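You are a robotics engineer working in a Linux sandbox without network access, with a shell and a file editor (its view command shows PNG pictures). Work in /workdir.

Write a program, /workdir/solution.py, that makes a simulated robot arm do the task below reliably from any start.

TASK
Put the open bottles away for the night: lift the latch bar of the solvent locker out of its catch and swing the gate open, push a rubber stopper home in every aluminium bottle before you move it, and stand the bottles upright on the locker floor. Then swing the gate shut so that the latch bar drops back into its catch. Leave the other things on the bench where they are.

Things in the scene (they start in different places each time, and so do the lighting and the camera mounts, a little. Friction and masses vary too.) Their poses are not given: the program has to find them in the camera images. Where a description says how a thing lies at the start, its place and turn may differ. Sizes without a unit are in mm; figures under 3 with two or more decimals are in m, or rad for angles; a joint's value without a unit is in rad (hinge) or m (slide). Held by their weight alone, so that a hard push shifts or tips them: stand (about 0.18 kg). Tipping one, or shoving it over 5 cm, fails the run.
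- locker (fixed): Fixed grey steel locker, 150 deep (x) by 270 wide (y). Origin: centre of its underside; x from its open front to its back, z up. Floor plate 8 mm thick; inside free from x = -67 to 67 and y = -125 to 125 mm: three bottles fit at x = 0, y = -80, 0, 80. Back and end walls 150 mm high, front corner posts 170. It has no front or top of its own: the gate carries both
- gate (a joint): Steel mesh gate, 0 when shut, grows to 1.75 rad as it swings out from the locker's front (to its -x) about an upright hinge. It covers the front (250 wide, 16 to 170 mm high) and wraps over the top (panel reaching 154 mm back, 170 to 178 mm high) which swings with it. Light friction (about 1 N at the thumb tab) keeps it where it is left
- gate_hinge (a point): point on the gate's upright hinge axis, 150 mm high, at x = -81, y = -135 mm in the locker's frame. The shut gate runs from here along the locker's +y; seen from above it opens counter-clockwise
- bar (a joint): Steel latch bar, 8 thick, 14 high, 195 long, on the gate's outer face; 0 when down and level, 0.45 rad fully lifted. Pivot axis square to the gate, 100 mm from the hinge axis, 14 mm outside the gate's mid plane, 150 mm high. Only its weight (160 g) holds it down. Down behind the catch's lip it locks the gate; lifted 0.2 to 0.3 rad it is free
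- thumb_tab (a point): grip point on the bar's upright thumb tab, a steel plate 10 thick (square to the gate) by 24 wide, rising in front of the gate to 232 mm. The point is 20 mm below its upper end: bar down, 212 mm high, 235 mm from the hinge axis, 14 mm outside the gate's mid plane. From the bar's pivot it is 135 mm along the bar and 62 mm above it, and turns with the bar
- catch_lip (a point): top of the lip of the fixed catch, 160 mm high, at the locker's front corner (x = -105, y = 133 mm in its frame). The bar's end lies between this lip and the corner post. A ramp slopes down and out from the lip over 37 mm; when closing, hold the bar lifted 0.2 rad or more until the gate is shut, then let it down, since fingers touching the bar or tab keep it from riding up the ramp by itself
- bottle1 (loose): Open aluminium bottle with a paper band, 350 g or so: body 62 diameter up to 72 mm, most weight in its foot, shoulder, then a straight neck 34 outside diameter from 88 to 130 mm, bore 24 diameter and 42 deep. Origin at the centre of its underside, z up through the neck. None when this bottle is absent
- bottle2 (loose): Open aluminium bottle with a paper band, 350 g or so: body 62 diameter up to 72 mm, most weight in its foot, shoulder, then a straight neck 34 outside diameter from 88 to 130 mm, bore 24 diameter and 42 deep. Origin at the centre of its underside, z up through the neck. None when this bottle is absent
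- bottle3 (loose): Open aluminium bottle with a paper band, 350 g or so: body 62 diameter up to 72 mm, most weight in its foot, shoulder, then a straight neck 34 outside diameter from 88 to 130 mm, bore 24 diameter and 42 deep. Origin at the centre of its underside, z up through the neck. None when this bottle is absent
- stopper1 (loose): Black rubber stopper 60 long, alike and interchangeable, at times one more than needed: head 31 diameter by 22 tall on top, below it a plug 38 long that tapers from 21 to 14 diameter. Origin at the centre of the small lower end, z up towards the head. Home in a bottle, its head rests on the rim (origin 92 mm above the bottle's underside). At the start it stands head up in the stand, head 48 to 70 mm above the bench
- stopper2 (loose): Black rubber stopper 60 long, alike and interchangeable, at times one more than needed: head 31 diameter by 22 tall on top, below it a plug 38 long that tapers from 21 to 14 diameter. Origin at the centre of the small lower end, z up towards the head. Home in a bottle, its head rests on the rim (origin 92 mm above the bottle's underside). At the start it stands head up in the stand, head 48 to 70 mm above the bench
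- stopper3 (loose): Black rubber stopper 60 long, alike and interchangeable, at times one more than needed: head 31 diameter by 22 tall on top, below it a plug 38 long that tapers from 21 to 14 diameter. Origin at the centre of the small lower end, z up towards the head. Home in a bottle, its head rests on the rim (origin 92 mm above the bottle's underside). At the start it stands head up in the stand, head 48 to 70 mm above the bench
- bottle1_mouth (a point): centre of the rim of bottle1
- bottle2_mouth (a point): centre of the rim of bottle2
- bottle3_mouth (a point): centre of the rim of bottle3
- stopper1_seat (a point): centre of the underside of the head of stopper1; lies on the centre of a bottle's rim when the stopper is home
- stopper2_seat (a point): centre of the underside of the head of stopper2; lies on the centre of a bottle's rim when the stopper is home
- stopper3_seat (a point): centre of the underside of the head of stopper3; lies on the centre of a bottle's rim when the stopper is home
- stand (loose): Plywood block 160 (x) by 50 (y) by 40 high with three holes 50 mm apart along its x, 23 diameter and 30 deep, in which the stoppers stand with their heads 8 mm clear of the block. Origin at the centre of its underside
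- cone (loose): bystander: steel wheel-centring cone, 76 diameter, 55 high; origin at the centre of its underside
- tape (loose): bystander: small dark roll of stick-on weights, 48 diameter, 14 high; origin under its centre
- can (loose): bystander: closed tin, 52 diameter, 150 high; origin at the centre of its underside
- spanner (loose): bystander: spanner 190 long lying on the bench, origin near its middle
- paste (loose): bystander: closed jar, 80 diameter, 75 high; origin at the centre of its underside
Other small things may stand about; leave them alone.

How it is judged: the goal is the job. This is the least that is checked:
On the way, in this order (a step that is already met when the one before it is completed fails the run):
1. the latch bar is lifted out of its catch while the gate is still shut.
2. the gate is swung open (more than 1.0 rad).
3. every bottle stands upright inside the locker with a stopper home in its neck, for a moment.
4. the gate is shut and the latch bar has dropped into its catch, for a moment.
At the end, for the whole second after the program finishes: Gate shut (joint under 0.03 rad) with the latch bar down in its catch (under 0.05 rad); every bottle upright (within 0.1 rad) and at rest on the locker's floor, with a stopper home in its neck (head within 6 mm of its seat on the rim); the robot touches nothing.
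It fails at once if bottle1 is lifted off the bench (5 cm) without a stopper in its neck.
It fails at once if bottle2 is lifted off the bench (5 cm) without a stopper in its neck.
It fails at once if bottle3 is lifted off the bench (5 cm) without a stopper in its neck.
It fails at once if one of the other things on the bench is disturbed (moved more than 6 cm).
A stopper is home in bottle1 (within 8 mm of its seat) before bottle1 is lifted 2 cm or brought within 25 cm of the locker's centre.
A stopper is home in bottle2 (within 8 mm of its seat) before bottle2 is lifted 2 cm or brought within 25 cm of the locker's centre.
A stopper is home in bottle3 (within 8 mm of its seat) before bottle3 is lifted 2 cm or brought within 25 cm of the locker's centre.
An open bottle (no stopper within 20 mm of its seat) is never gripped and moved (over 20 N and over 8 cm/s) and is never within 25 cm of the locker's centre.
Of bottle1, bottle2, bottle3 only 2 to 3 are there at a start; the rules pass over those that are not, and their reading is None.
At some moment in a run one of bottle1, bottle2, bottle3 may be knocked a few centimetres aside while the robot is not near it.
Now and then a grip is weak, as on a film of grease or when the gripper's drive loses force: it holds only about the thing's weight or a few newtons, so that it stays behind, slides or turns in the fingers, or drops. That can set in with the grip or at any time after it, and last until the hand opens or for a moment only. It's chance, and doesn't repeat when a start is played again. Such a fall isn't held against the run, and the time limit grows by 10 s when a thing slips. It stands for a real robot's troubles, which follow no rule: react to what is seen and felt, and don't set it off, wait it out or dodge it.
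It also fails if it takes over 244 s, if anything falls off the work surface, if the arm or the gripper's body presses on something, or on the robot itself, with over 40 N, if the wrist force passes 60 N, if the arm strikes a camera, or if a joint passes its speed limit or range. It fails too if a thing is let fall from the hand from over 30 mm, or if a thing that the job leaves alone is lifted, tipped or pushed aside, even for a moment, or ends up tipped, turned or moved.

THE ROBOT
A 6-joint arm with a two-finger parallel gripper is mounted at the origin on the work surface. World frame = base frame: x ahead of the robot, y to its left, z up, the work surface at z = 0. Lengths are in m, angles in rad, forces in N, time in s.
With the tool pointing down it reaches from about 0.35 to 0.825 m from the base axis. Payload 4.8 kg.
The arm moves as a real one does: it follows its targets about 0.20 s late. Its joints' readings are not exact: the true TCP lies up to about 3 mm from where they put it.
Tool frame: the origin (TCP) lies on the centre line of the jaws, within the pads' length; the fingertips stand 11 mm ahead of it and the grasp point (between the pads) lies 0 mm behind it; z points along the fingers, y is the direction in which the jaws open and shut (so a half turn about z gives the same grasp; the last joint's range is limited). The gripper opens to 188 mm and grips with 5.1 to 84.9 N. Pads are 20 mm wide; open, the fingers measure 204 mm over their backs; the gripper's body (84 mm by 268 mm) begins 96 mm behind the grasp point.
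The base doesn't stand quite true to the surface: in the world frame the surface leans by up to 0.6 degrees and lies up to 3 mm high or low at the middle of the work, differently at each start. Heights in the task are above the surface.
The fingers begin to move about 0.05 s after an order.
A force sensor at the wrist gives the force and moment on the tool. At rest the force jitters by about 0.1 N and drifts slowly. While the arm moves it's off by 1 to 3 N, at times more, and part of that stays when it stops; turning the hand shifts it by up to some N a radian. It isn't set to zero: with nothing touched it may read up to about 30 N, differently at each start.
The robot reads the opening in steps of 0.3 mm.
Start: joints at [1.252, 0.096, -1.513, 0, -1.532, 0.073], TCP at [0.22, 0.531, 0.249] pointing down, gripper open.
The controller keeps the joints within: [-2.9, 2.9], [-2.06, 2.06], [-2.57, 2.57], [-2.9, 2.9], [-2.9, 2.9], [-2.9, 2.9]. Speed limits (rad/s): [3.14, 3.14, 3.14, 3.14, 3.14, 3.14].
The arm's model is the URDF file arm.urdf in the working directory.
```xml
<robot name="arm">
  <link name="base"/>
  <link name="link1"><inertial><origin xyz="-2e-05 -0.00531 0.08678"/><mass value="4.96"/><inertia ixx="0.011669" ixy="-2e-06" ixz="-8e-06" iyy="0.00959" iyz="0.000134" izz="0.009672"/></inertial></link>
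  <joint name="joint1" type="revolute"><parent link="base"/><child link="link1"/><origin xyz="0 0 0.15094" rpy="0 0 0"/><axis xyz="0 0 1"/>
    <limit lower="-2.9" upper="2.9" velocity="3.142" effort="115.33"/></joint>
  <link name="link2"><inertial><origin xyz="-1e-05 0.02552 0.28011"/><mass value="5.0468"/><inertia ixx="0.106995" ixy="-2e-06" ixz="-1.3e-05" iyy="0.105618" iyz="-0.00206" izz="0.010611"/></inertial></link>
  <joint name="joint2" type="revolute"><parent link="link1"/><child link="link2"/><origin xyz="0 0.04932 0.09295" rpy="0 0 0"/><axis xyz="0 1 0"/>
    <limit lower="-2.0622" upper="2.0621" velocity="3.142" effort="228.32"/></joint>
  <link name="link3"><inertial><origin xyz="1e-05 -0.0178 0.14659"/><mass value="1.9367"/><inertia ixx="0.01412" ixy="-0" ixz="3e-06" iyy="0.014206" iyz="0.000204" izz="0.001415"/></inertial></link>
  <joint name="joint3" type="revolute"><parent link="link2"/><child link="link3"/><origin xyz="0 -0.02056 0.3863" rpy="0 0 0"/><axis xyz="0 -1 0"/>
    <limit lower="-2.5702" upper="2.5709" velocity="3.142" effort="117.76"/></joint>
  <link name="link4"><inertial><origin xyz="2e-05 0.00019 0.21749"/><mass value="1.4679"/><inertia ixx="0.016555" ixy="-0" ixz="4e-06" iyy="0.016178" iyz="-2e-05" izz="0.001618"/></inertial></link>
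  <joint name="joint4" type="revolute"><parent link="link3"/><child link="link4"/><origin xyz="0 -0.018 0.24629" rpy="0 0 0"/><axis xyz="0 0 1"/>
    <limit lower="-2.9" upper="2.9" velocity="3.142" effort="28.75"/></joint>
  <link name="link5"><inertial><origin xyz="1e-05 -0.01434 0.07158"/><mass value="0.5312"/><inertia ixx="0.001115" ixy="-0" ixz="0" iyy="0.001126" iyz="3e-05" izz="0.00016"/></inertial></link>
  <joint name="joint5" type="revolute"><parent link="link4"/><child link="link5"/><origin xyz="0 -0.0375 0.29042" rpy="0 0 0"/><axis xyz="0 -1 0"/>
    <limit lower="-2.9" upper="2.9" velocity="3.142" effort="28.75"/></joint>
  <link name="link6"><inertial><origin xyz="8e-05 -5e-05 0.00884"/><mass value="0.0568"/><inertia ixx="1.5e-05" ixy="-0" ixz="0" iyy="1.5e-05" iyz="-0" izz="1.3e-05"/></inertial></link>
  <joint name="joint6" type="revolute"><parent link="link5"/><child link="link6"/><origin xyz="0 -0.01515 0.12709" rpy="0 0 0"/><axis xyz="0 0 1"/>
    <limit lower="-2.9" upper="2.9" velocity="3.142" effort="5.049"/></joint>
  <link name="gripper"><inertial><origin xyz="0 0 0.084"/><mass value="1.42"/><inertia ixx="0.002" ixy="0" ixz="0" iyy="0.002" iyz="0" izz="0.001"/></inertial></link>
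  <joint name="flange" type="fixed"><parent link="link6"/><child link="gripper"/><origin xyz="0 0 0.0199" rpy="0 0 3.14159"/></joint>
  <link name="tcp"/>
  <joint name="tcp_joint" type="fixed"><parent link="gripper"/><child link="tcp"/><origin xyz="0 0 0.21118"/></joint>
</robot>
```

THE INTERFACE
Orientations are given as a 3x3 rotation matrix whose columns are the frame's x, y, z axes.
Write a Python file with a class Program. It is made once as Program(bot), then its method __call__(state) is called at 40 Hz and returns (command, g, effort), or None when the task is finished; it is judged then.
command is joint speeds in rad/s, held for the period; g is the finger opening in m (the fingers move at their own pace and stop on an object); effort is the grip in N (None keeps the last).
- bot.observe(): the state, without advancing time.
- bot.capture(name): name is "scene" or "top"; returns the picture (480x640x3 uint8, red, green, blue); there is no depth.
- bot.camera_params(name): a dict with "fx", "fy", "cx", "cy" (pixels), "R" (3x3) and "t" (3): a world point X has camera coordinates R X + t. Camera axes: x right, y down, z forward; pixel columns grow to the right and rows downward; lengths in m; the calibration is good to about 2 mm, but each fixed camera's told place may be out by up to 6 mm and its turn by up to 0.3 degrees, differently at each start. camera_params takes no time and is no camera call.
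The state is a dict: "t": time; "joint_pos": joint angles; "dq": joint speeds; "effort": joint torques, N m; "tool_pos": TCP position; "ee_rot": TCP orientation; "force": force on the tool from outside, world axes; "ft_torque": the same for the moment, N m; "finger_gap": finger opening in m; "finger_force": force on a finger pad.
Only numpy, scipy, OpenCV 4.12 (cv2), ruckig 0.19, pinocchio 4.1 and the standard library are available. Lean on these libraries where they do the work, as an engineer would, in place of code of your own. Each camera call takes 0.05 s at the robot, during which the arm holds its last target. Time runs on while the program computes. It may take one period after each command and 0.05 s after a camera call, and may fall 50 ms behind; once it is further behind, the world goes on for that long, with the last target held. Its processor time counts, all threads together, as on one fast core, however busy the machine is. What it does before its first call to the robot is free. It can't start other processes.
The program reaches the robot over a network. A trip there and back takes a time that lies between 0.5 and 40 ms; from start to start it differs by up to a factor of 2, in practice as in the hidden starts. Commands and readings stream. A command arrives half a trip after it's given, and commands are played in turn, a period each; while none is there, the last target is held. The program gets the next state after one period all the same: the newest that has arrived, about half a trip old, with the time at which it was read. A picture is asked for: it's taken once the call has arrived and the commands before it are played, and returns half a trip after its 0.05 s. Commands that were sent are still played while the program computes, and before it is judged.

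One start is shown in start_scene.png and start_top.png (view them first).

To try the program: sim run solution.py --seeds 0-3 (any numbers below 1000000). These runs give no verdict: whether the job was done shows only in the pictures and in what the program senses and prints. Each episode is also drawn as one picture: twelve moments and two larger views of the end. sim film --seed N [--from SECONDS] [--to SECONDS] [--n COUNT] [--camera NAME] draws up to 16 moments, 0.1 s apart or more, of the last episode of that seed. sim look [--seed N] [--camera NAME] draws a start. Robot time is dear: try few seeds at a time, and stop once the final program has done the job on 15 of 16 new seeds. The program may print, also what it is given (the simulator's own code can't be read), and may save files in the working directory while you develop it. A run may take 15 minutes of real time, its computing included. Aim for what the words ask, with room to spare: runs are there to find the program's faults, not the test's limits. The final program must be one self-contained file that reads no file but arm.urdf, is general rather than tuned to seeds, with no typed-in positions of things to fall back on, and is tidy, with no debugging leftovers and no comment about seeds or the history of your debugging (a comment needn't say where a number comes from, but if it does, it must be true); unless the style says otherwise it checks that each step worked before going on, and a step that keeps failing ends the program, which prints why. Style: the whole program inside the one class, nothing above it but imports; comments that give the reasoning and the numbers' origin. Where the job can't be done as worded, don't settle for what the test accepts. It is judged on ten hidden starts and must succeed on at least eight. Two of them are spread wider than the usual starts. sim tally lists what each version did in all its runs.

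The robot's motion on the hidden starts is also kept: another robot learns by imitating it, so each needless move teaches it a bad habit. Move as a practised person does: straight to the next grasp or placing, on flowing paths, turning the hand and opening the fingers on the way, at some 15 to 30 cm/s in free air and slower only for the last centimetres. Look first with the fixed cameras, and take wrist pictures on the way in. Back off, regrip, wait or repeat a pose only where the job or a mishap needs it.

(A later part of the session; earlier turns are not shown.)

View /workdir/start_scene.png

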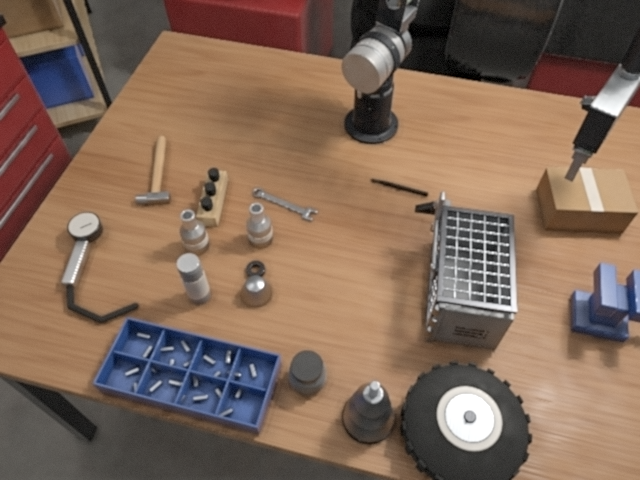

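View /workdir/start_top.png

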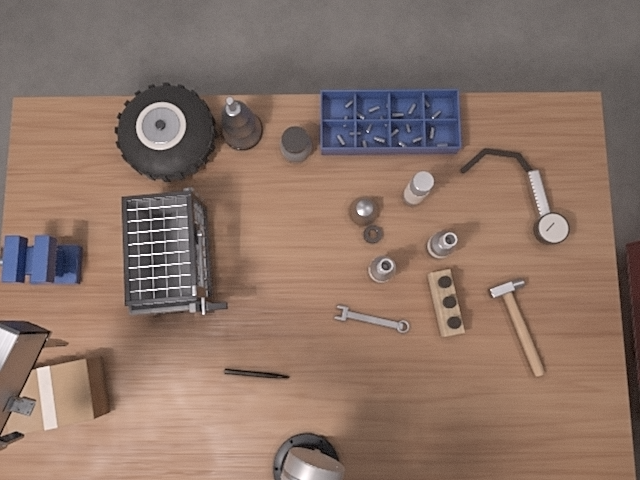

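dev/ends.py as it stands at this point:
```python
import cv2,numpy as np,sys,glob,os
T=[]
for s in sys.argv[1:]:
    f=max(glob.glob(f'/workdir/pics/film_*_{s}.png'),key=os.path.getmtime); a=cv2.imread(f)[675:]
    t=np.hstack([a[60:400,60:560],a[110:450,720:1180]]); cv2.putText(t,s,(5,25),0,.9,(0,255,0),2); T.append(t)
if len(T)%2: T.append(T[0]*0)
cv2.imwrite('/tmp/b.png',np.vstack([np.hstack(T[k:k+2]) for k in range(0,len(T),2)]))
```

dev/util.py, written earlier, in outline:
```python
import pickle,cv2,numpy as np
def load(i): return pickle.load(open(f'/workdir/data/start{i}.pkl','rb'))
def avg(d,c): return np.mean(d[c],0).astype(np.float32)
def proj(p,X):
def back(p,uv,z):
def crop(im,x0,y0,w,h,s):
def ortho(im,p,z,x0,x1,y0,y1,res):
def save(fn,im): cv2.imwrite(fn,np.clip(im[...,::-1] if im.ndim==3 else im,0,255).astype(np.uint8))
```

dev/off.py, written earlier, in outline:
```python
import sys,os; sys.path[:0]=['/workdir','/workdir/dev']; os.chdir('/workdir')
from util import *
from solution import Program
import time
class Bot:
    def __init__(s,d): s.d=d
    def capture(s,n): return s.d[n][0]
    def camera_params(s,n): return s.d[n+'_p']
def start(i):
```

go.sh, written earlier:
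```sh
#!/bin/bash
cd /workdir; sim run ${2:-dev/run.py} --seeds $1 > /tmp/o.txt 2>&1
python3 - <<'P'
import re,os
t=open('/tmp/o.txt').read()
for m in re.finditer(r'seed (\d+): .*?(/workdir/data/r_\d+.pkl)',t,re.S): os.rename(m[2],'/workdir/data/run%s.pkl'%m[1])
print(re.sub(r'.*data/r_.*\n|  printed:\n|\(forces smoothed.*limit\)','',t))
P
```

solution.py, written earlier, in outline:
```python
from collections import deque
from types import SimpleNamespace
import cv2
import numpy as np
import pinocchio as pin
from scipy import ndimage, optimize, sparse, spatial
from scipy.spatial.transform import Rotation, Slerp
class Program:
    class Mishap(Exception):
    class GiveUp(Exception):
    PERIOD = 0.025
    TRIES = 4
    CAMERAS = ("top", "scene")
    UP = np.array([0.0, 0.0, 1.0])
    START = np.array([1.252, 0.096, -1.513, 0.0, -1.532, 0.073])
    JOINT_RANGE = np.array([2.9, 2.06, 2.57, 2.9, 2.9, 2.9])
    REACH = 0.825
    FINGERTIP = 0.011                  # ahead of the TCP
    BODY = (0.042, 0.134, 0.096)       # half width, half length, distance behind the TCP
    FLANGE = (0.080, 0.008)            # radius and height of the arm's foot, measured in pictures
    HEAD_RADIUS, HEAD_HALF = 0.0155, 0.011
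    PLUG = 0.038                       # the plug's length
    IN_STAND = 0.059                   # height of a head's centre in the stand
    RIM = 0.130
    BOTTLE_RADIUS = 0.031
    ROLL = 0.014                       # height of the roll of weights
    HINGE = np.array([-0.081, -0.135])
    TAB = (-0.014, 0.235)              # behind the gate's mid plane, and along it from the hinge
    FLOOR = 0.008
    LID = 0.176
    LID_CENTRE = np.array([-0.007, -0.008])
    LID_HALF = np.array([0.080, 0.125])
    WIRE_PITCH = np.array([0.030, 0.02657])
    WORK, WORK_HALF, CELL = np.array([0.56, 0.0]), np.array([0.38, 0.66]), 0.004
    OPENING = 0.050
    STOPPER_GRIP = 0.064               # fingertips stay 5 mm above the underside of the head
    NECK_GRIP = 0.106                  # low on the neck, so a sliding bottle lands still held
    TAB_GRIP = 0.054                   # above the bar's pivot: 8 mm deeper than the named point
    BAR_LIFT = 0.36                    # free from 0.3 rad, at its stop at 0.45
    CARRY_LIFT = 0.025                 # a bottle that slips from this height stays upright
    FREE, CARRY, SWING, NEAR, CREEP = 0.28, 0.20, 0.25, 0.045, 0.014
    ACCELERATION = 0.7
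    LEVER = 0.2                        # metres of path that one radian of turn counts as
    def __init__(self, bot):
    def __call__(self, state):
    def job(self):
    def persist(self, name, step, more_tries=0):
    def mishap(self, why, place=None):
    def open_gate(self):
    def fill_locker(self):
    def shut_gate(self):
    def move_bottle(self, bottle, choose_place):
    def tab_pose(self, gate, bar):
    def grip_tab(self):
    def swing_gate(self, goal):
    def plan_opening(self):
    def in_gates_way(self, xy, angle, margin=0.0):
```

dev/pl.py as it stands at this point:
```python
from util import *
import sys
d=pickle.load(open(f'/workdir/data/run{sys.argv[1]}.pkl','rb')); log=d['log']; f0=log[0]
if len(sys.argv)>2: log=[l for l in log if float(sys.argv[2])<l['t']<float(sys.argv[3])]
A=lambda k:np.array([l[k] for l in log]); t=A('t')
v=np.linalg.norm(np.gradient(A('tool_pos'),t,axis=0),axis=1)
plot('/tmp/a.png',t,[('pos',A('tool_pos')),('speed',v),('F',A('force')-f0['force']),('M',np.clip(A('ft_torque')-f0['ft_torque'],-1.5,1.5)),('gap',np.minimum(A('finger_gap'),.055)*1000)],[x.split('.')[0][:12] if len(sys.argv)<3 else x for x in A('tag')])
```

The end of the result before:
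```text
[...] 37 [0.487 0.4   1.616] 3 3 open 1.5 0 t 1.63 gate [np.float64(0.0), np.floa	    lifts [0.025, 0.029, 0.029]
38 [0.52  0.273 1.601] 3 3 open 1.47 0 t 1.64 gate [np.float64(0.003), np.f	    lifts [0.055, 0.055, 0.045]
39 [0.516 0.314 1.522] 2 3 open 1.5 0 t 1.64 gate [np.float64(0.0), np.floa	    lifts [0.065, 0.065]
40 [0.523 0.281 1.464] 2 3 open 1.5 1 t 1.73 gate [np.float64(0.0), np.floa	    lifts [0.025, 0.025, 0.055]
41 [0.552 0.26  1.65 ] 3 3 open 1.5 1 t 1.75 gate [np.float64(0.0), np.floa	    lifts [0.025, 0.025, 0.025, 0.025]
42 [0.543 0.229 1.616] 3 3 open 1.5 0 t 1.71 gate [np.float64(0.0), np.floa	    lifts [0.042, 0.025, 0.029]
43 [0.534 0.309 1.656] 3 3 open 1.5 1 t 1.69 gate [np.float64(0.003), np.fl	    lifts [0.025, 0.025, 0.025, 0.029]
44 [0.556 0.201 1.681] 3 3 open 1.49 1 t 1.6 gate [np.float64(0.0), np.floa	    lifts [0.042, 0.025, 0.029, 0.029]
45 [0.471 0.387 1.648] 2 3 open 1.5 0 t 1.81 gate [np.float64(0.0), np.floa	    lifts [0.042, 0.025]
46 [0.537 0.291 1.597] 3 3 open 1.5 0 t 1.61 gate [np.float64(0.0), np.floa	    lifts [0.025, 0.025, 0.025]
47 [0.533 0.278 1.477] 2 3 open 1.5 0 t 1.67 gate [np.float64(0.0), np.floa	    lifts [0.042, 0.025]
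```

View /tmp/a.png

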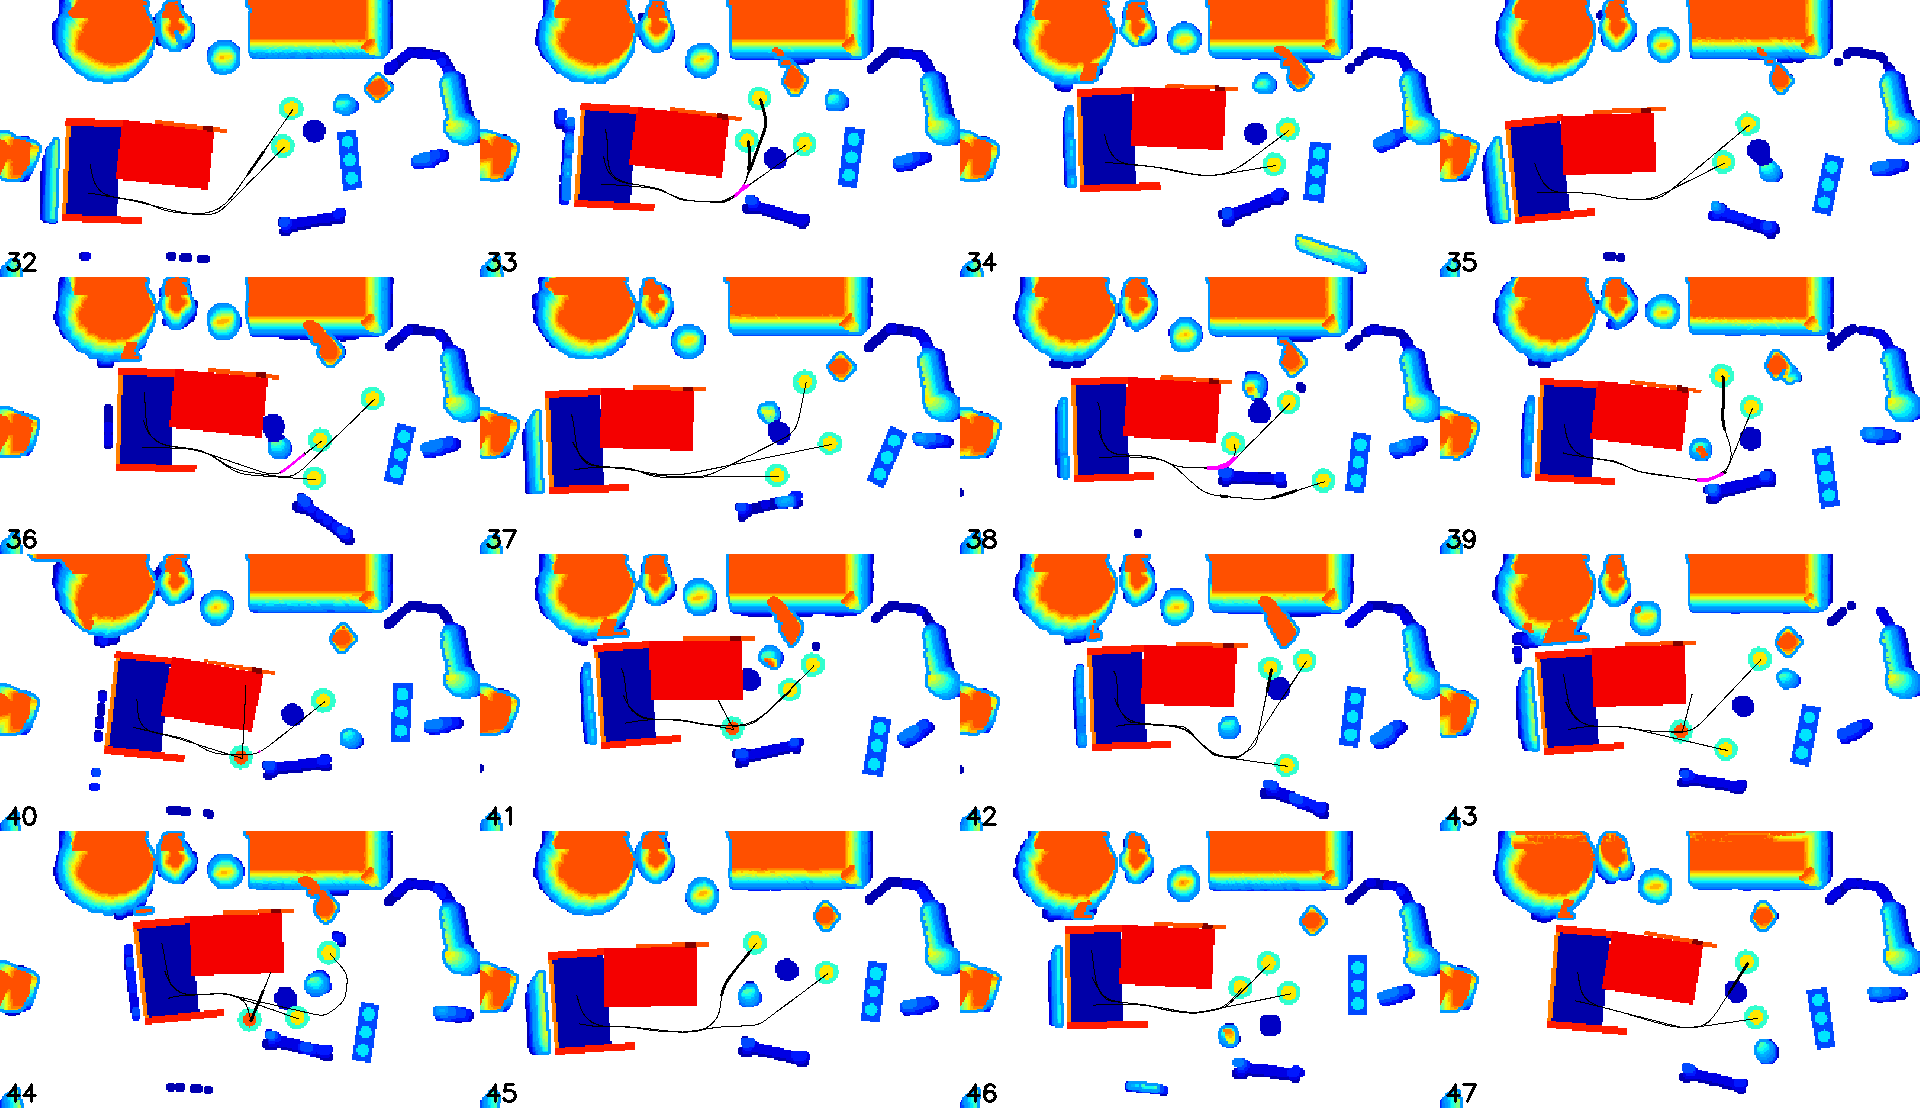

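```bash
cd /workdir/dev && python3 dry.py 36 41 44 0 27; ./go.sh 41; ./go.sh 36; python3 ends.py 41 36
```

View /tmp/b.png

```text
Done: 3 bottles are stoppered and locked away.
36 T 53.95 vmax [0.53 0.56 0.64 0.31 0.58 1.24] qmax [1.25 0.5  2.13 0.13 1.86 1.5 ] err 0.0
Done: 3 bottles are stoppered and locked away.
41 T 60.175 vmax [0.77 0.76 0.97 0.3  0.61 1.23] qmax [1.25 0.51 2.16 0.1  1.87 1.58] err 0.0
Done: 3 bottles are stoppered and locked away.
44 T 58.05 vmax [0.77 0.78 1.   0.34 0.61 1.22] qmax [1.25 0.51 2.13 0.12 1.87 1.68] err 0.0
Done: 2 bottles are stoppered and locked away.
0 T 45.925 vmax [0.78 0.71 0.8  0.34 0.54 1.24] qmax [1.25 0.51 2.22 0.2  1.85 1.3 ] err 0.0
Done: 3 bottles are stoppered and locked away.
27 T 60.1 vmax [0.76 0.69 0.8  0.31 0.58 1.23] qmax [1.25 0.55 2.19 0.13 1.86 1.34] err 0.0
[('fetch_stopper.travel', 1.49)]
seed 41: ran (69.99 s, 0.4 s of it while the program computed)
  peaks : {'wrist_N': 12.1, 'joint_speed': 0.42}
      8.3 tip err [0. 0.]
      10.8 depth 39.7 
      36.0 tip err [ 0.3 -0.5]
      38.4 depth 38.7 
      51.3 tip err [ 0.7 -1. ]
      53.7 depth 38.3 
      gate seen 0.000 reckoned 0.000
    Done: 3 bottles are stoppered and locked away.
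      locker felt [0. 0. 0.] in [array([ 7., -3.]), array([  9., -78.]), array([ 8., 74.])]
seed 41 drawn, picture: /workdir/pics/film_82_41.png
1 run

seed 36: ran (63.19 s, 0.42 s of it while the program computed)
  peaks : {'wrist_N': 13.2, 'joint_speed': 0.44}
      13.1 tip err [0. 0.]
      15.5 depth 38.1 
      28.7 tip err [0. 0.]
      31.1 depth 37.6 
      43.5 tip err [-0.2 -0.2]
      46.0 depth 38.2 off [-0.5 -1.6]
      53.0 moved [ 0.  22.9]
      gate seen 0.000 reckoned 0.000
    Done: 3 bottles are stoppered and locked away.
      locker felt [0. 0. 0.] in [array([  9., -79.]), array([-14.,  -3.]), array([ 9., 73.])]
seed 36 drawn, picture: /workdir/pics/film_83_36.png
1 run
```

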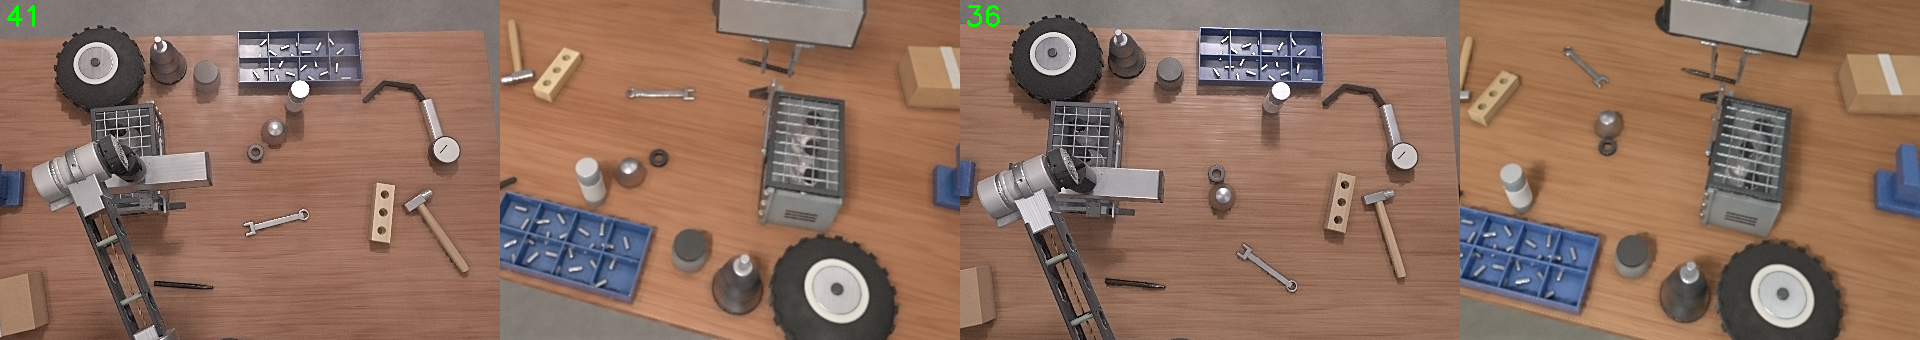

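```bash
cd /workdir/dev && sim tally | tail -3; cat fault.json; echo '[["haul",1,1.6,0.6],["haul",3,0.3,0.8],["swing_gate",2,1.4,0.5]]' > fault.json; ./go.sh 3 dev/fault.py; sim tally | tail -2; python3 ends.py 3
```

```text
version 12, dev/cap.py: 48 runs, on seeds 16-63; peak wrist force 2 N, highest fall 0 mm, largest shift of a thing to be left alone 0 mm
version 13, dev/run.py: 2 runs, on seeds 36,41; peak wrist force 13 N, highest fall 0 mm, largest shift of a thing to be left alone 4 mm
The program as it stands hasn't run.
[["come_over",1,1.1,0.3],["haul",1,1.6,0.3],["haul",3,0.05,0.6],["swing_gate",2,1.6,0.5]]
seed 3: ran (63.21 s, 0.82 s of it while the program computed)
  peaks : {'wrist_N': 11.85, 'joint_speed': 0.39}
      12.2 tip err [0. 0.]
      14.6 depth 37.7 
      17.4 INJECT ['haul', 1, 1.6, 0.6, 1]
    19.9 s, filling the locker: the bottle has slid down or run into something
      gate seen 1.499 reckoned 1.490
      stock [(array([0.3852, 0.0081]), True), (array([ 0.4124, -0.2342]), False), (array([ 0.6448, -0.3148]), False)] 2 []
      34.3 moved [ 0.   0.  55.8]
      36.0 tip err [0. 0.]
      38.5 depth 37.9 
      40.0 INJECT ['haul', 3, 0.3, 0.8, 1]
    41.5 s, filling the locker: the bottle slipped out of the fingers
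      gate seen 1.502 reckoned 1.499
      stock [(array([0.5267, 0.3986]), True), (array([ 0.4023, -0.2301]), True), (array([ 0.6274, -0.262 ]), False)] 1 []
      58.2 moved [ 0.  42.8  0.3]
      58.2 tip err [0. 0.]
      60.6 depth 36.9 
    Giving up: there is no room left in the locker
      locker felt [0. 0. 0.] in [array([  6., -83.]), array([20., 33.]), array([-656., -170.])]
seed 3 drawn, picture: /workdir/pics/film_84_3.png
1 run

version 13, dev/run.py: 2 runs, on seeds 36,41; peak wrist force 13 N, highest fall 0 mm, largest shift of a thing to be left alone 4 mm
The program as it stands hasn't run.
```

```bash
cd /workdir/dev && cat pv.py; cat > lk.py <<'E'
from util import *
import pickle,sys
from solution import Program
T=[]
for s in sys.argv[1:]:
    d=pickle.load(open(f'/workdir/data/run{s}.pkl','rb')); L=d['locker']; row=[]
    for k,(n,tag,st,im) in enumerate(d['pics']):
        fs=[f for f in d['finds'] if f[6]==k+1 and f[1]==n and np.linalg.norm(f[3]-L[:2])<.15]
        if not fs and k<len(d['pics'])-1: continue
        c=d['cams'][n]; u=Program.project(c,np.array([*L[:2],.14])).astype(int)
        t=cv2.resize(np.pad(im,((70,70),(70,70),(0,0)))[u[1]:u[1]+140,u[0]:u[0]+140],None,fx=2,fy=2,interpolation=cv2.INTER_CUBIC); t=np.uint8(255*(t/255)**.7)
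        for j,f in enumerate(fs):
            for xy,col in((f[3],(255,0,0)),(f[4],(0,255,0))):
                v=(Program.project(c,np.array([*xy,f[2]]))-u+70)*2+.5; cv2.circle(t,tuple(v.astype(int)),1,col,-1)
            cv2.putText(t,'%.2f'%f[5],(5,40+18*j),0,.5,(255,255,0),1)
        cv2.putText(t,'%s %.1f %s'%(s,st['t'],n),(5,15),0,.5,(255,255,255),1); T.append(t)
while len(T)%6: T.append(T[0]*0)
save('/tmp/a.png',np.vstack([np.hstack(T[k:k+6]) for k in range(0,len(T),6)]))
E
PYTHONPATH=/workdir python3 lk.py 3 36
```

View /tmp/a.png

```text
from util import *
import sys
d=pickle.load(open(f'/workdir/data/run{sys.argv[1]}.pkl','rb'))
if len(sys.argv)==2:
    for k,p in enumerate(d['pics']): print(k,p[0],round(p[2]['t'],1),p[1].split('.')[-4:-2])
else:
    T=[]
    for k in map(int,sys.argv[2:]):
        n,_,st,im=d['pics'][k]; t=crop(im,*( (90,130) if n=='top' else (140,110)),420,260,2.2); cv2.putText(t,f'{k} {st["t"]:.1f}',(5,25),0,.9,(0,255,0),2); T.append(t)
    if len(T)%2: T.append(T[0]*0)
    cv2.imwrite('/tmp/b.png',np.vstack([np.hstack(T[k:k+2]) for k in range(0,len(T),2)]))
Traceback (most recent call last):
  File "/workdir/dev/lk.py", line 1, in <module>
    from util import *
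  File "/workdir/dev/util.py", line 1, in <module>
    import pickle,cv2,numpy as np
ModuleNotFoundError: No module named 'cv2'
```

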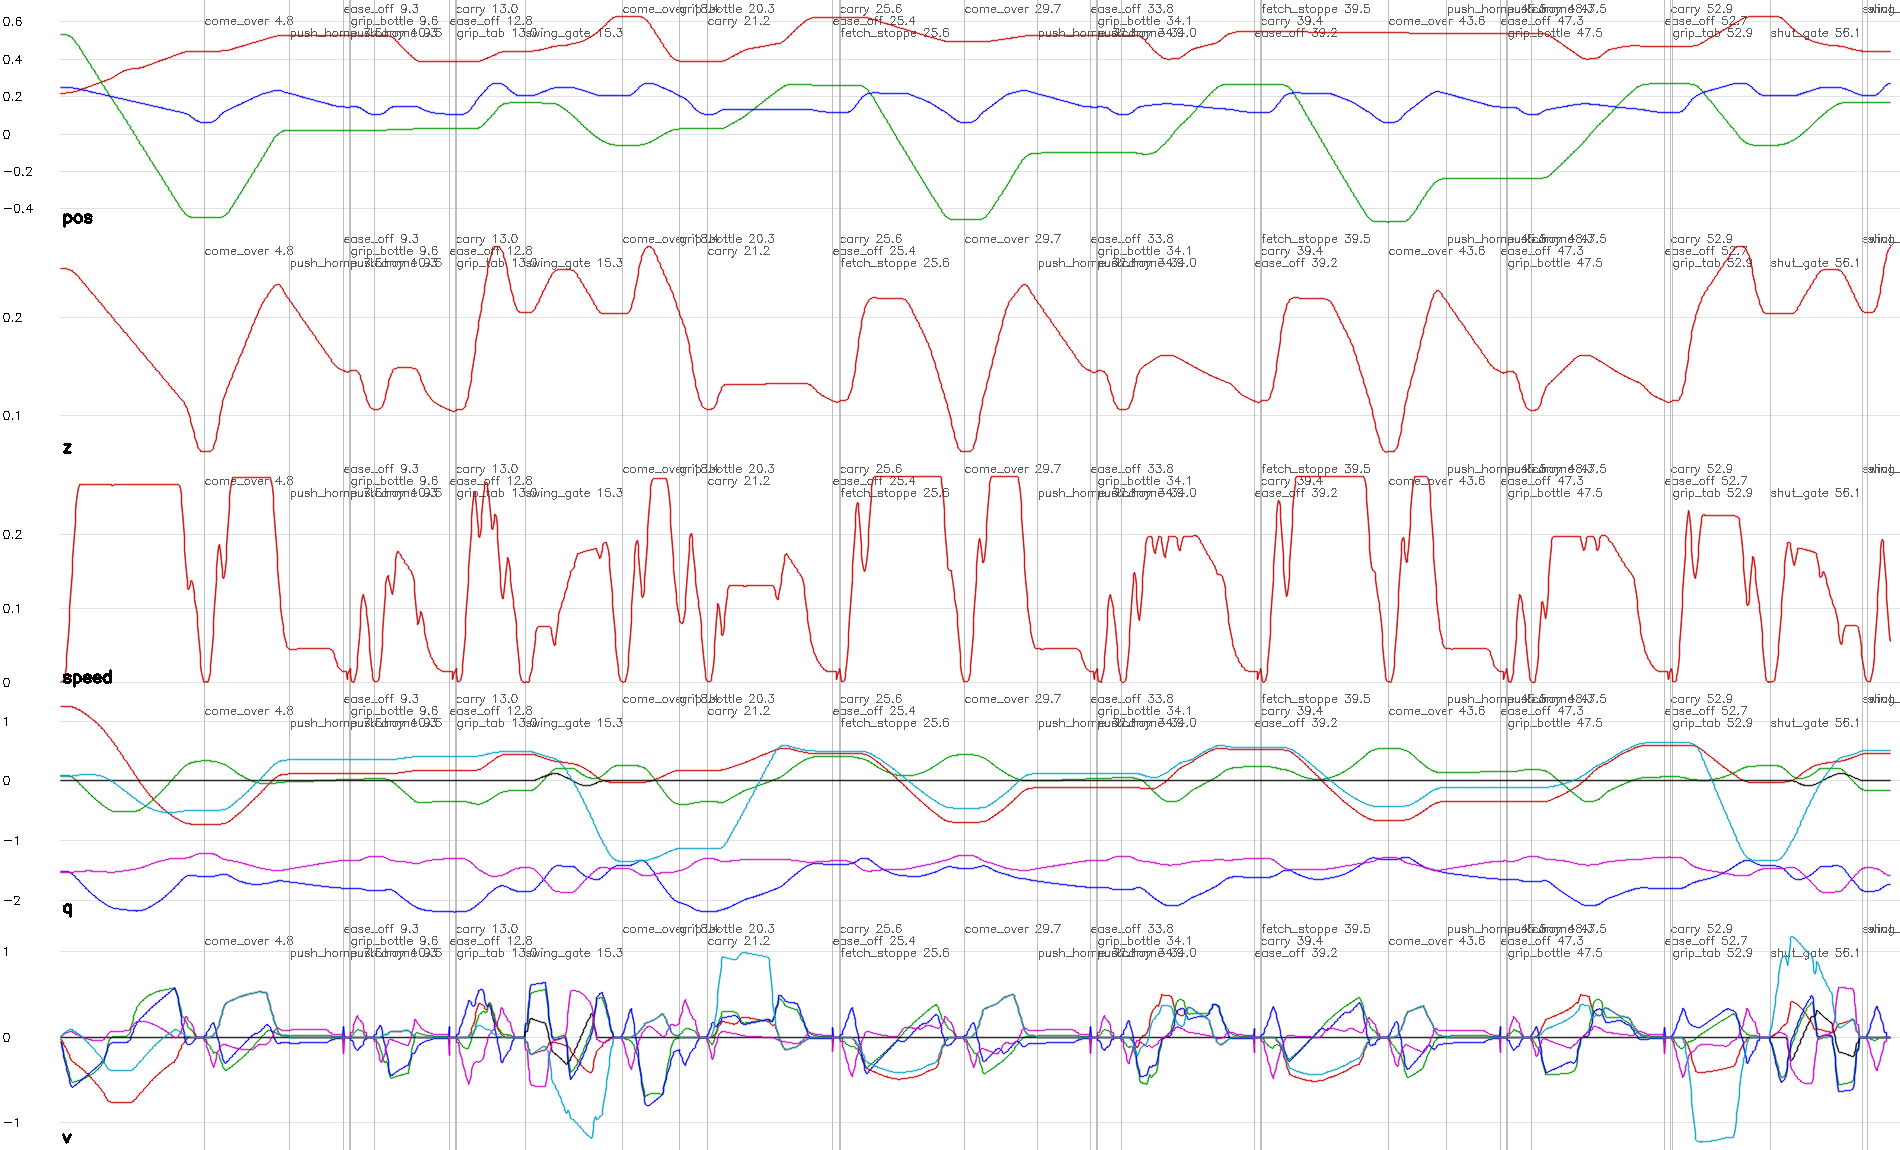

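```bash
cd /workdir/dev && sed -i '1i import sys; sys.path.insert(0,"/workdir")' lk.py && python3 lk.py 3 36
```

View /tmp/a.png

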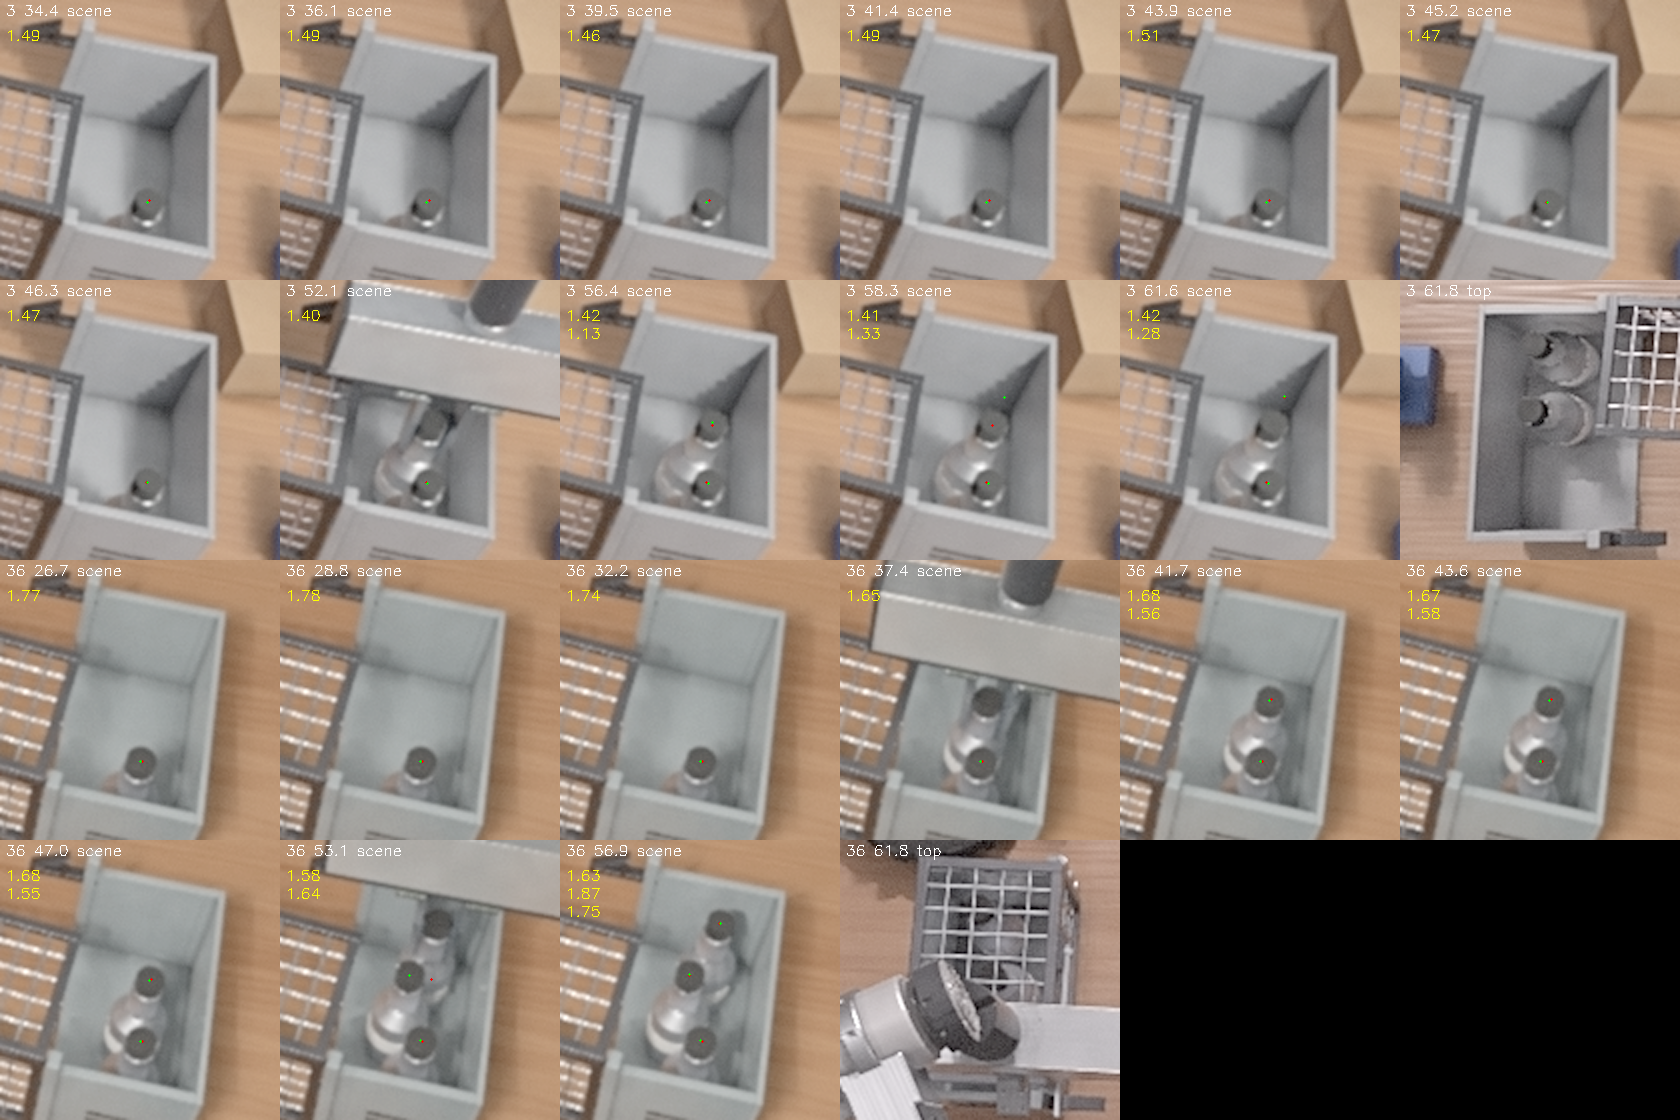

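```bash
cd /workdir/dev && cat > hs.py <<'E'
from off import *
import glob
rows=[]
class B:
    def capture(s,n): return s.im
    def camera_params(s,n): return s.d['told'][n]
cases=[]
for f in sorted(glob.glob('/workdir/data/run*.pkl')):
    d=pickle.load(open(f,'rb'))
    if 'finds' not in d: continue
    b=B(); b.d=d; p=Program(b); p.cameras=d['cams']; p.bench=d['bench']
    for k,(n,tag,st,im) in enumerate(d['pics']):
        fs=[x for x in d['finds'] if x[6]==k+1 and x[1]==n]
        if n!='scene' or not any(x[2]>.135 for x in fs): continue
        b.im=im; pic=p.look(n); cam=p.cameras[n]
        for x in fs:
            if x[2]<.135 or x[5]<1: continue
            xy=x[4]
            if 'run3.' in f and st['t']>58 and p.apart(xy,d['locker'])<.05: xy=p.locker_dummy if 0 else d['locker'][:2]+p.turn(d['locker'][2])@(.008,-.004)
            cases.append((f[-8:-4],st['t'],pic,cam,p.above(xy,x[2]),[p.above(y[4],y[2]) for y in fs if y is not x],p.apart(xy,d['locker'])<.15))
print(len(cases))
def variants(pic,cam,c,shifts):
    o,i=p.outline(cam,p.stopper_shape(c,-p.UP)[0]); S=lambda px,im=pic.red:p.sample(im,px+shifts)
    D=S(o)-S(i); r={}
    r['base']=np.arctan(2*D).mean(1)
    r['at6']=np.arctan(6*D).mean(1)
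    V=np.arctan(2*D)
    # rim below the head
    o2,i2=p.outline(cam,p.stopper_shape(c,-p.UP)[0]); 
    neck=p.project(cam,c+p.circle(.0165,24)+(0,0,-.014)); cc=p.project(cam,c); dn=p.project(cam,c-.02*p.UP)-cc; dn/=np.linalg.norm(dn)
    sel=(neck-neck.mean(0))@dn>2.5
    core=cc+(i-cc)*.5
    r['neck']=np.arctan(2*(S(neck[sel]).mean(1)-S(core).mean(1)))
    r['base+neck']=r['base']*.7+r['neck']*.3
    r['flat']=r['base']-np.arctan(2*S(np.vstack([core,cc+(i-cc)*.85])).std(1))
    r['flat2']=r['base']-2*S(np.vstack([core,cc+(i-cc)*.85])).std(1)+.2*r['neck']
    r['opp']=np.minimum(V,np.roll(V,20,1)).mean(1)
    r['Db']=np.arctan(2*(S(o)-S(core).mean(1,keepdims=True))).mean(1)-np.arctan(2*np.abs(S(i)-S(core).mean(1,keepdims=True))).mean(1)
    return r
st=np.arange(-28,28.1,.7); shifts=np.stack(np.meshgrid(st,st),-1).reshape(-1,1,2); R=np.linalg.norm(shifts[:,0],axis=1); res={}
for f,t,pic,cam,c,others,ins in cases:
    far=R>7
    for o in others: far&=np.linalg.norm(shifts[:,0]-(p.project(cam,o)-p.project(cam,c)),axis=1)>7
    for k,v in variants(pic,cam,c,shifts).items(): res.setdefault(k,[]).append((v[R<3].max(),v[far].max()))
ins=np.array([c[-1] for c in cases])
for k,v in res.items():
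    v=np.array(v); print(k,'true',np.percentile(v[ins,0],[0,5,50]).round(2),'false',np.percentile(v[ins,1],[50,90,100]).round(2),'ratio',np.sort(v[ins,1]/v[ins,0])[-5:].round(2),'| out',v[~ins,0].min().round(2),np.sort(v[~ins,1])[-4:].round(2))
v=np.array(res['base']); print([(cases[k][0],round(cases[k][1],1),v[k].round(2)) for k in np.argsort(-v[:,1]/v[:,0])[:12]])
E
python3 hs.py
```

```text
90
base true [0.26 0.34 0.42] false [0.25 0.37 0.57] ratio [1.12 1.18 1.24 1.28 1.49] | out 0.54 [0.28 0.29 0.31 0.4 ]
at6 true [0.49 0.59 0.85] false [0.56 0.75 1.04] ratio [1.34 1.39 1.45 1.46 1.51] | out 1.0 [0.55 0.56 0.58 0.71]
neck true [0.69 0.7  0.86] false [0.85 0.99 1.15] ratio [1.26 1.29 1.29 1.3  1.38] | out 0.92 [0.69 0.81 1.06 1.15]
base+neck true [0.35 0.4  0.52] false [0.4  0.52 0.71] ratio [1.18 1.2  1.26 1.38 1.62] | out 0.63 [0.36 0.42 0.49 0.6 ]
flat true [-0.23 -0.04  0.27] false [0.09 0.17 0.32] ratio [  3.2    3.27   3.5    9.14 283.73] | out 0.05 [0.06 0.06 0.2  0.22]
flat2 true [-0.23 -0.1   0.41] false [0.19 0.28 0.5 ] ratio [1.53 1.57 1.58 3.19 6.86] | out 0.2 [0.09 0.14 0.31 0.42]
opp true [0.04 0.1  0.28] false [0.13 0.21 0.44] ratio [2.05 2.22 3.25 3.57 4.69] | out 0.42 [0.12 0.13 0.13 0.13]
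Db true [0.07 0.13 0.33] false [0.16 0.24 0.4 ] ratio [1.75 1.79 2.22 2.25 2.65] | out 0.35 [0.15 0.2  0.21 0.24]
[('run6', 69.1, array([0.33, 0.49], dtype=float32)), ('run3', 58.3, array([0.26, 0.33], dtype=float32)), ('run9', 51.5, array([0.46, 0.57], dtype=float32)), ('run3', 61.6, array([0.27, 0.31], dtype=float32)), ('run3', 56.4, array([0.28, 0.31], dtype=float32)), ('run9', 55.4, array([0.34, 0.36], dtype=float32)), ('un36', 53.1, array([0.41, 0.44], dtype=float32)), ('run3', 52.1, array([0.35, 0.33], dtype=float32)), ('run9', 51.5, array([0.4 , 0.36], dtype=float32)), ('run6', 65.4, array([0.58, 0.52], dtype=float32)), ('run8', 58.8, array([0.58, 0.51], dtype=float32)), ('run9', 40.6, array([0.46, 0.37], dtype=float32))]
```

```bash
cd /workdir/dev && cat >> hs.py <<'E'
T=[]
for k in np.argsort(-v[:,1]/v[:,0])[:24]:
    f,t,pic,cam,c,others,_=cases[k]; far=R>7
    for o in others: far&=np.linalg.norm(shifts[:,0]-(p.project(cam,o)-p.project(cam,c)),axis=1)>7
    s=variants(pic,cam,c,shifts)['base']; u=p.project(cam,c); ui=u.astype(int); b=shifts[np.where(far,s,-9).argmax(),0]
    g=np.exp(pic.red)[ui[1]-35:ui[1]+35,ui[0]-35:ui[0]+35]; g=cv2.resize(np.uint8(np.clip((g-20)*1.3,0,255)),None,fx=4,fy=4,interpolation=cv2.INTER_CUBIC); g=np.dstack([g]*3)
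    for w,col in((u,(0,255,0)),(u+b,(255,0,0))): cv2.circle(g,tuple(((w-ui+35.5)*4).astype(int)),2,col,-1)
    cv2.putText(g,'%s %.1f %.2f %.2f'%(f,t,*v[k]),(3,15),0,.5,(255,255,0),1); T.append(g)
save('/tmp/a.png',np.vstack([np.hstack(T[k:k+6]) for k in range(0,len(T),6)]))
E
python3 hs.py >/dev/null
```

View /tmp/a.png

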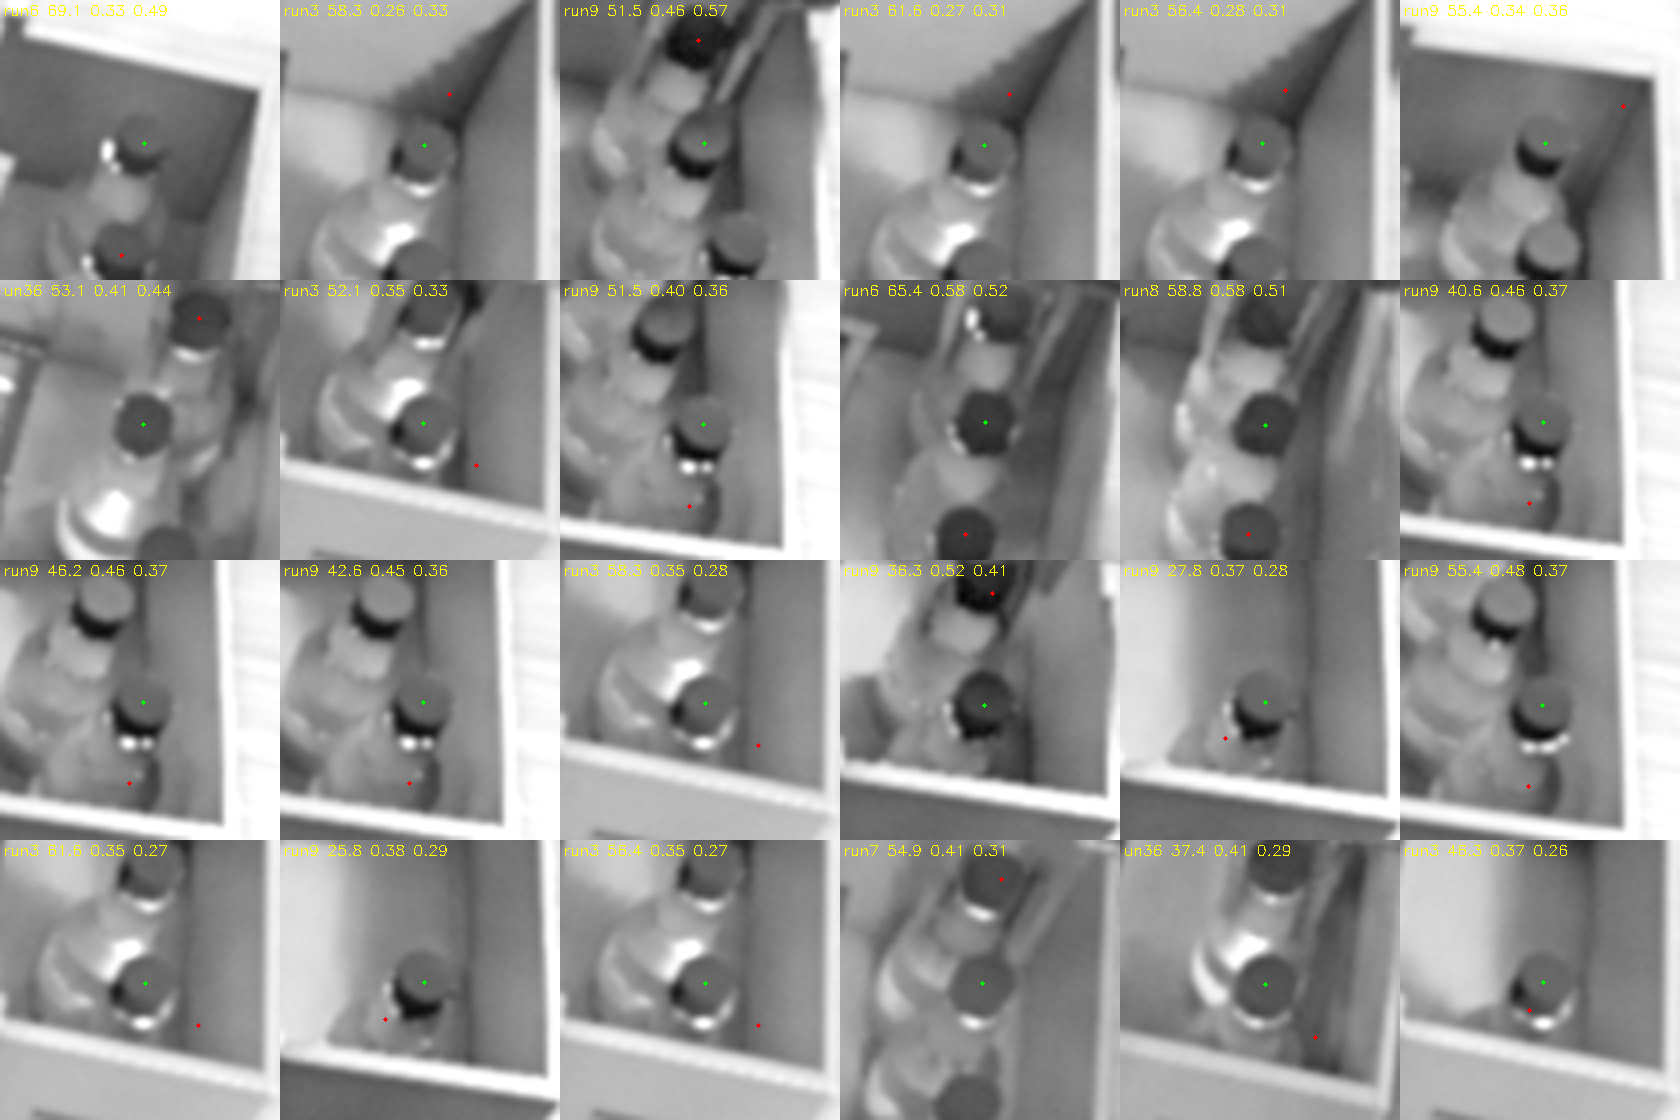

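```bash
cd /workdir/dev && python3 - <<'E'
s=open('hs.py').read()
a=s.index("    # rim below"); b=s.index("    return r\n")
s=s[:a]+'''    cc=p.project(cam,c); dn=p.project(cam,c-.02*p.UP)-cc; dn/=np.linalg.norm(dn); n=(o-i)/2; cs=n@dn; sn=n@(dn[1],-dn[0])
    lo=cs>.3; r['low']=V[:,lo].mean(1)
    for g in (4,8):
      W=np.arctan(g*D); r['lowmin%d'%g]=np.minimum(np.minimum(W[:,(cs>0)&(sn>.5)].mean(1),W[:,(cs>0)&(sn<-.5)].mean(1)),W[:,cs>.85].mean(1))
    D2=S(o+2*n)-S(o); D3=S(i)-S(i-2*n)
    r['sharp']=np.arctan(2*(D-np.maximum(D2,0)-np.maximum(D3,0))).mean(1)
    r['sharp2']=np.arctan(2*(D-.5*D2-.5*D3)).mean(1)
    t=np.c_[n[:,1],-n[:,0]]; e=(o+i)/2; Tt=S(e+t)-S(e-t)
    r['dir']=(D*np.abs(D)/(D*D+Tt*Tt+.05**2)).mean(1)
    r['dirabs']=np.where(cs>0,D*np.abs(D)-Tt*Tt,D*D-Tt*Tt).__truediv__(D*D+Tt*Tt+.05**2).mean(1)
    r['tang']=np.arctan(2*D).mean(1)-np.arctan(2*np.abs(Tt)).mean(1)
    r['tangabs']=np.arctan(2*np.where(cs>0,D,np.abs(D))).mean(1)-np.arctan(2*np.abs(Tt)).mean(1)
'''+s[b:]
s=s.replace("[p.above(y[4],y[2]) for y in fs if y is not x]","[p.above(y[4],y[2]) for y in fs if y is not x]+[p.above(st['tool_pos'],.149)]+[p.above(d['locker'][:2]+p.turn(d['locker'][2])@(.008,y),.149) for y in (-.004,-.08) if f[-8:-4] in('run6','run8') and p.apart(xy,d['locker'][:2]+p.turn(d['locker'][2])@(.008,y))>.05]")
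open('hs.py','w').write(s)
E
python3 hs.py
```

```text
90
base true [0.26 0.34 0.42] false [0.25 0.33 0.4 ] ratio [1.08 1.12 1.18 1.24 1.28] | out 0.54 [0.28 0.29 0.31 0.4 ]
at6 true [0.49 0.59 0.85] false [0.53 0.68 0.75] ratio [1.13 1.23 1.34 1.39 1.45] | out 1.0 [0.55 0.56 0.58 0.71]
low true [0.54 0.63 0.73] false [0.47 0.56 0.93] ratio [0.88 0.88 0.92 0.93 1.05] | out 0.75 [0.51 0.52 0.6  0.86]
lowmin4 true [0.39 0.53 0.8 ] false [0.41 0.52 0.63] ratio [0.84 0.88 0.92 0.92 1.05] | out 0.9 [0.31 0.34 0.47 0.62]
lowmin8 true [0.48 0.81 1.1 ] false [0.63 0.82 0.89] ratio [0.88 0.96 1.02 1.13 1.45] | out 1.19 [0.55 0.56 0.64 0.86]
sharp true [-0.07 -0.03  0.07] false [0.03 0.07 0.11] ratio [1.99 5.03 5.75 5.81 7.87] | out -0.15 [0.05 0.08 0.08 0.09]
sharp2 true [0.17 0.23 0.29] false [0.17 0.25 0.39] ratio [0.89 0.92 0.96 0.98 1.1 ] | out 0.25 [0.21 0.24 0.24 0.24]
dir true [0.41 0.44 0.78] false [0.47 0.6  0.63] ratio [1.13 1.34 1.42 1.47 1.49] | out 0.86 [0.5  0.51 0.53 0.56]
dirabs true [0.26 0.37 0.65] false [0.3  0.38 0.8 ] ratio [1.07 1.07 1.17 1.65 1.66] | out 0.75 [0.39 0.39 0.42 0.46]
tang true [0.07 0.09 0.28] false [0.1  0.15 0.22] ratio [1.66 1.67 1.73 1.86 2.3 ] | out 0.42 [0.14 0.15 0.16 0.2 ]
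tangabs true [0.15 0.19 0.3 ] false [0.12 0.17 0.43] ratio [1.04 1.15 1.2  1.5  1.54] | out 0.42 [0.15 0.16 0.18 0.22]
[('run3', 58.3, array([0.26, 0.33], dtype=float32)), ('run6', 69.1, array([0.33, 0.4 ], dtype=float32)), ('run3', 61.6, array([0.27, 0.31], dtype=float32)), ('run3', 56.4, array([0.28, 0.31], dtype=float32)), ('run9', 55.4, array([0.34, 0.36], dtype=float32)), ('run3', 52.1, array([0.35, 0.33], dtype=float32)), ('run9', 51.5, array([0.4 , 0.36], dtype=float32)), ('run9', 40.6, array([0.46, 0.37], dtype=float32)), ('run9', 46.2, array([0.46, 0.37], dtype=float32)), ('run9', 42.6, array([0.45, 0.36], dtype=float32)), ('run3', 58.3, array([0.35, 0.28], dtype=float32)), ('run9', 27.8, array([0.37, 0.28], dtype=float32))]
```

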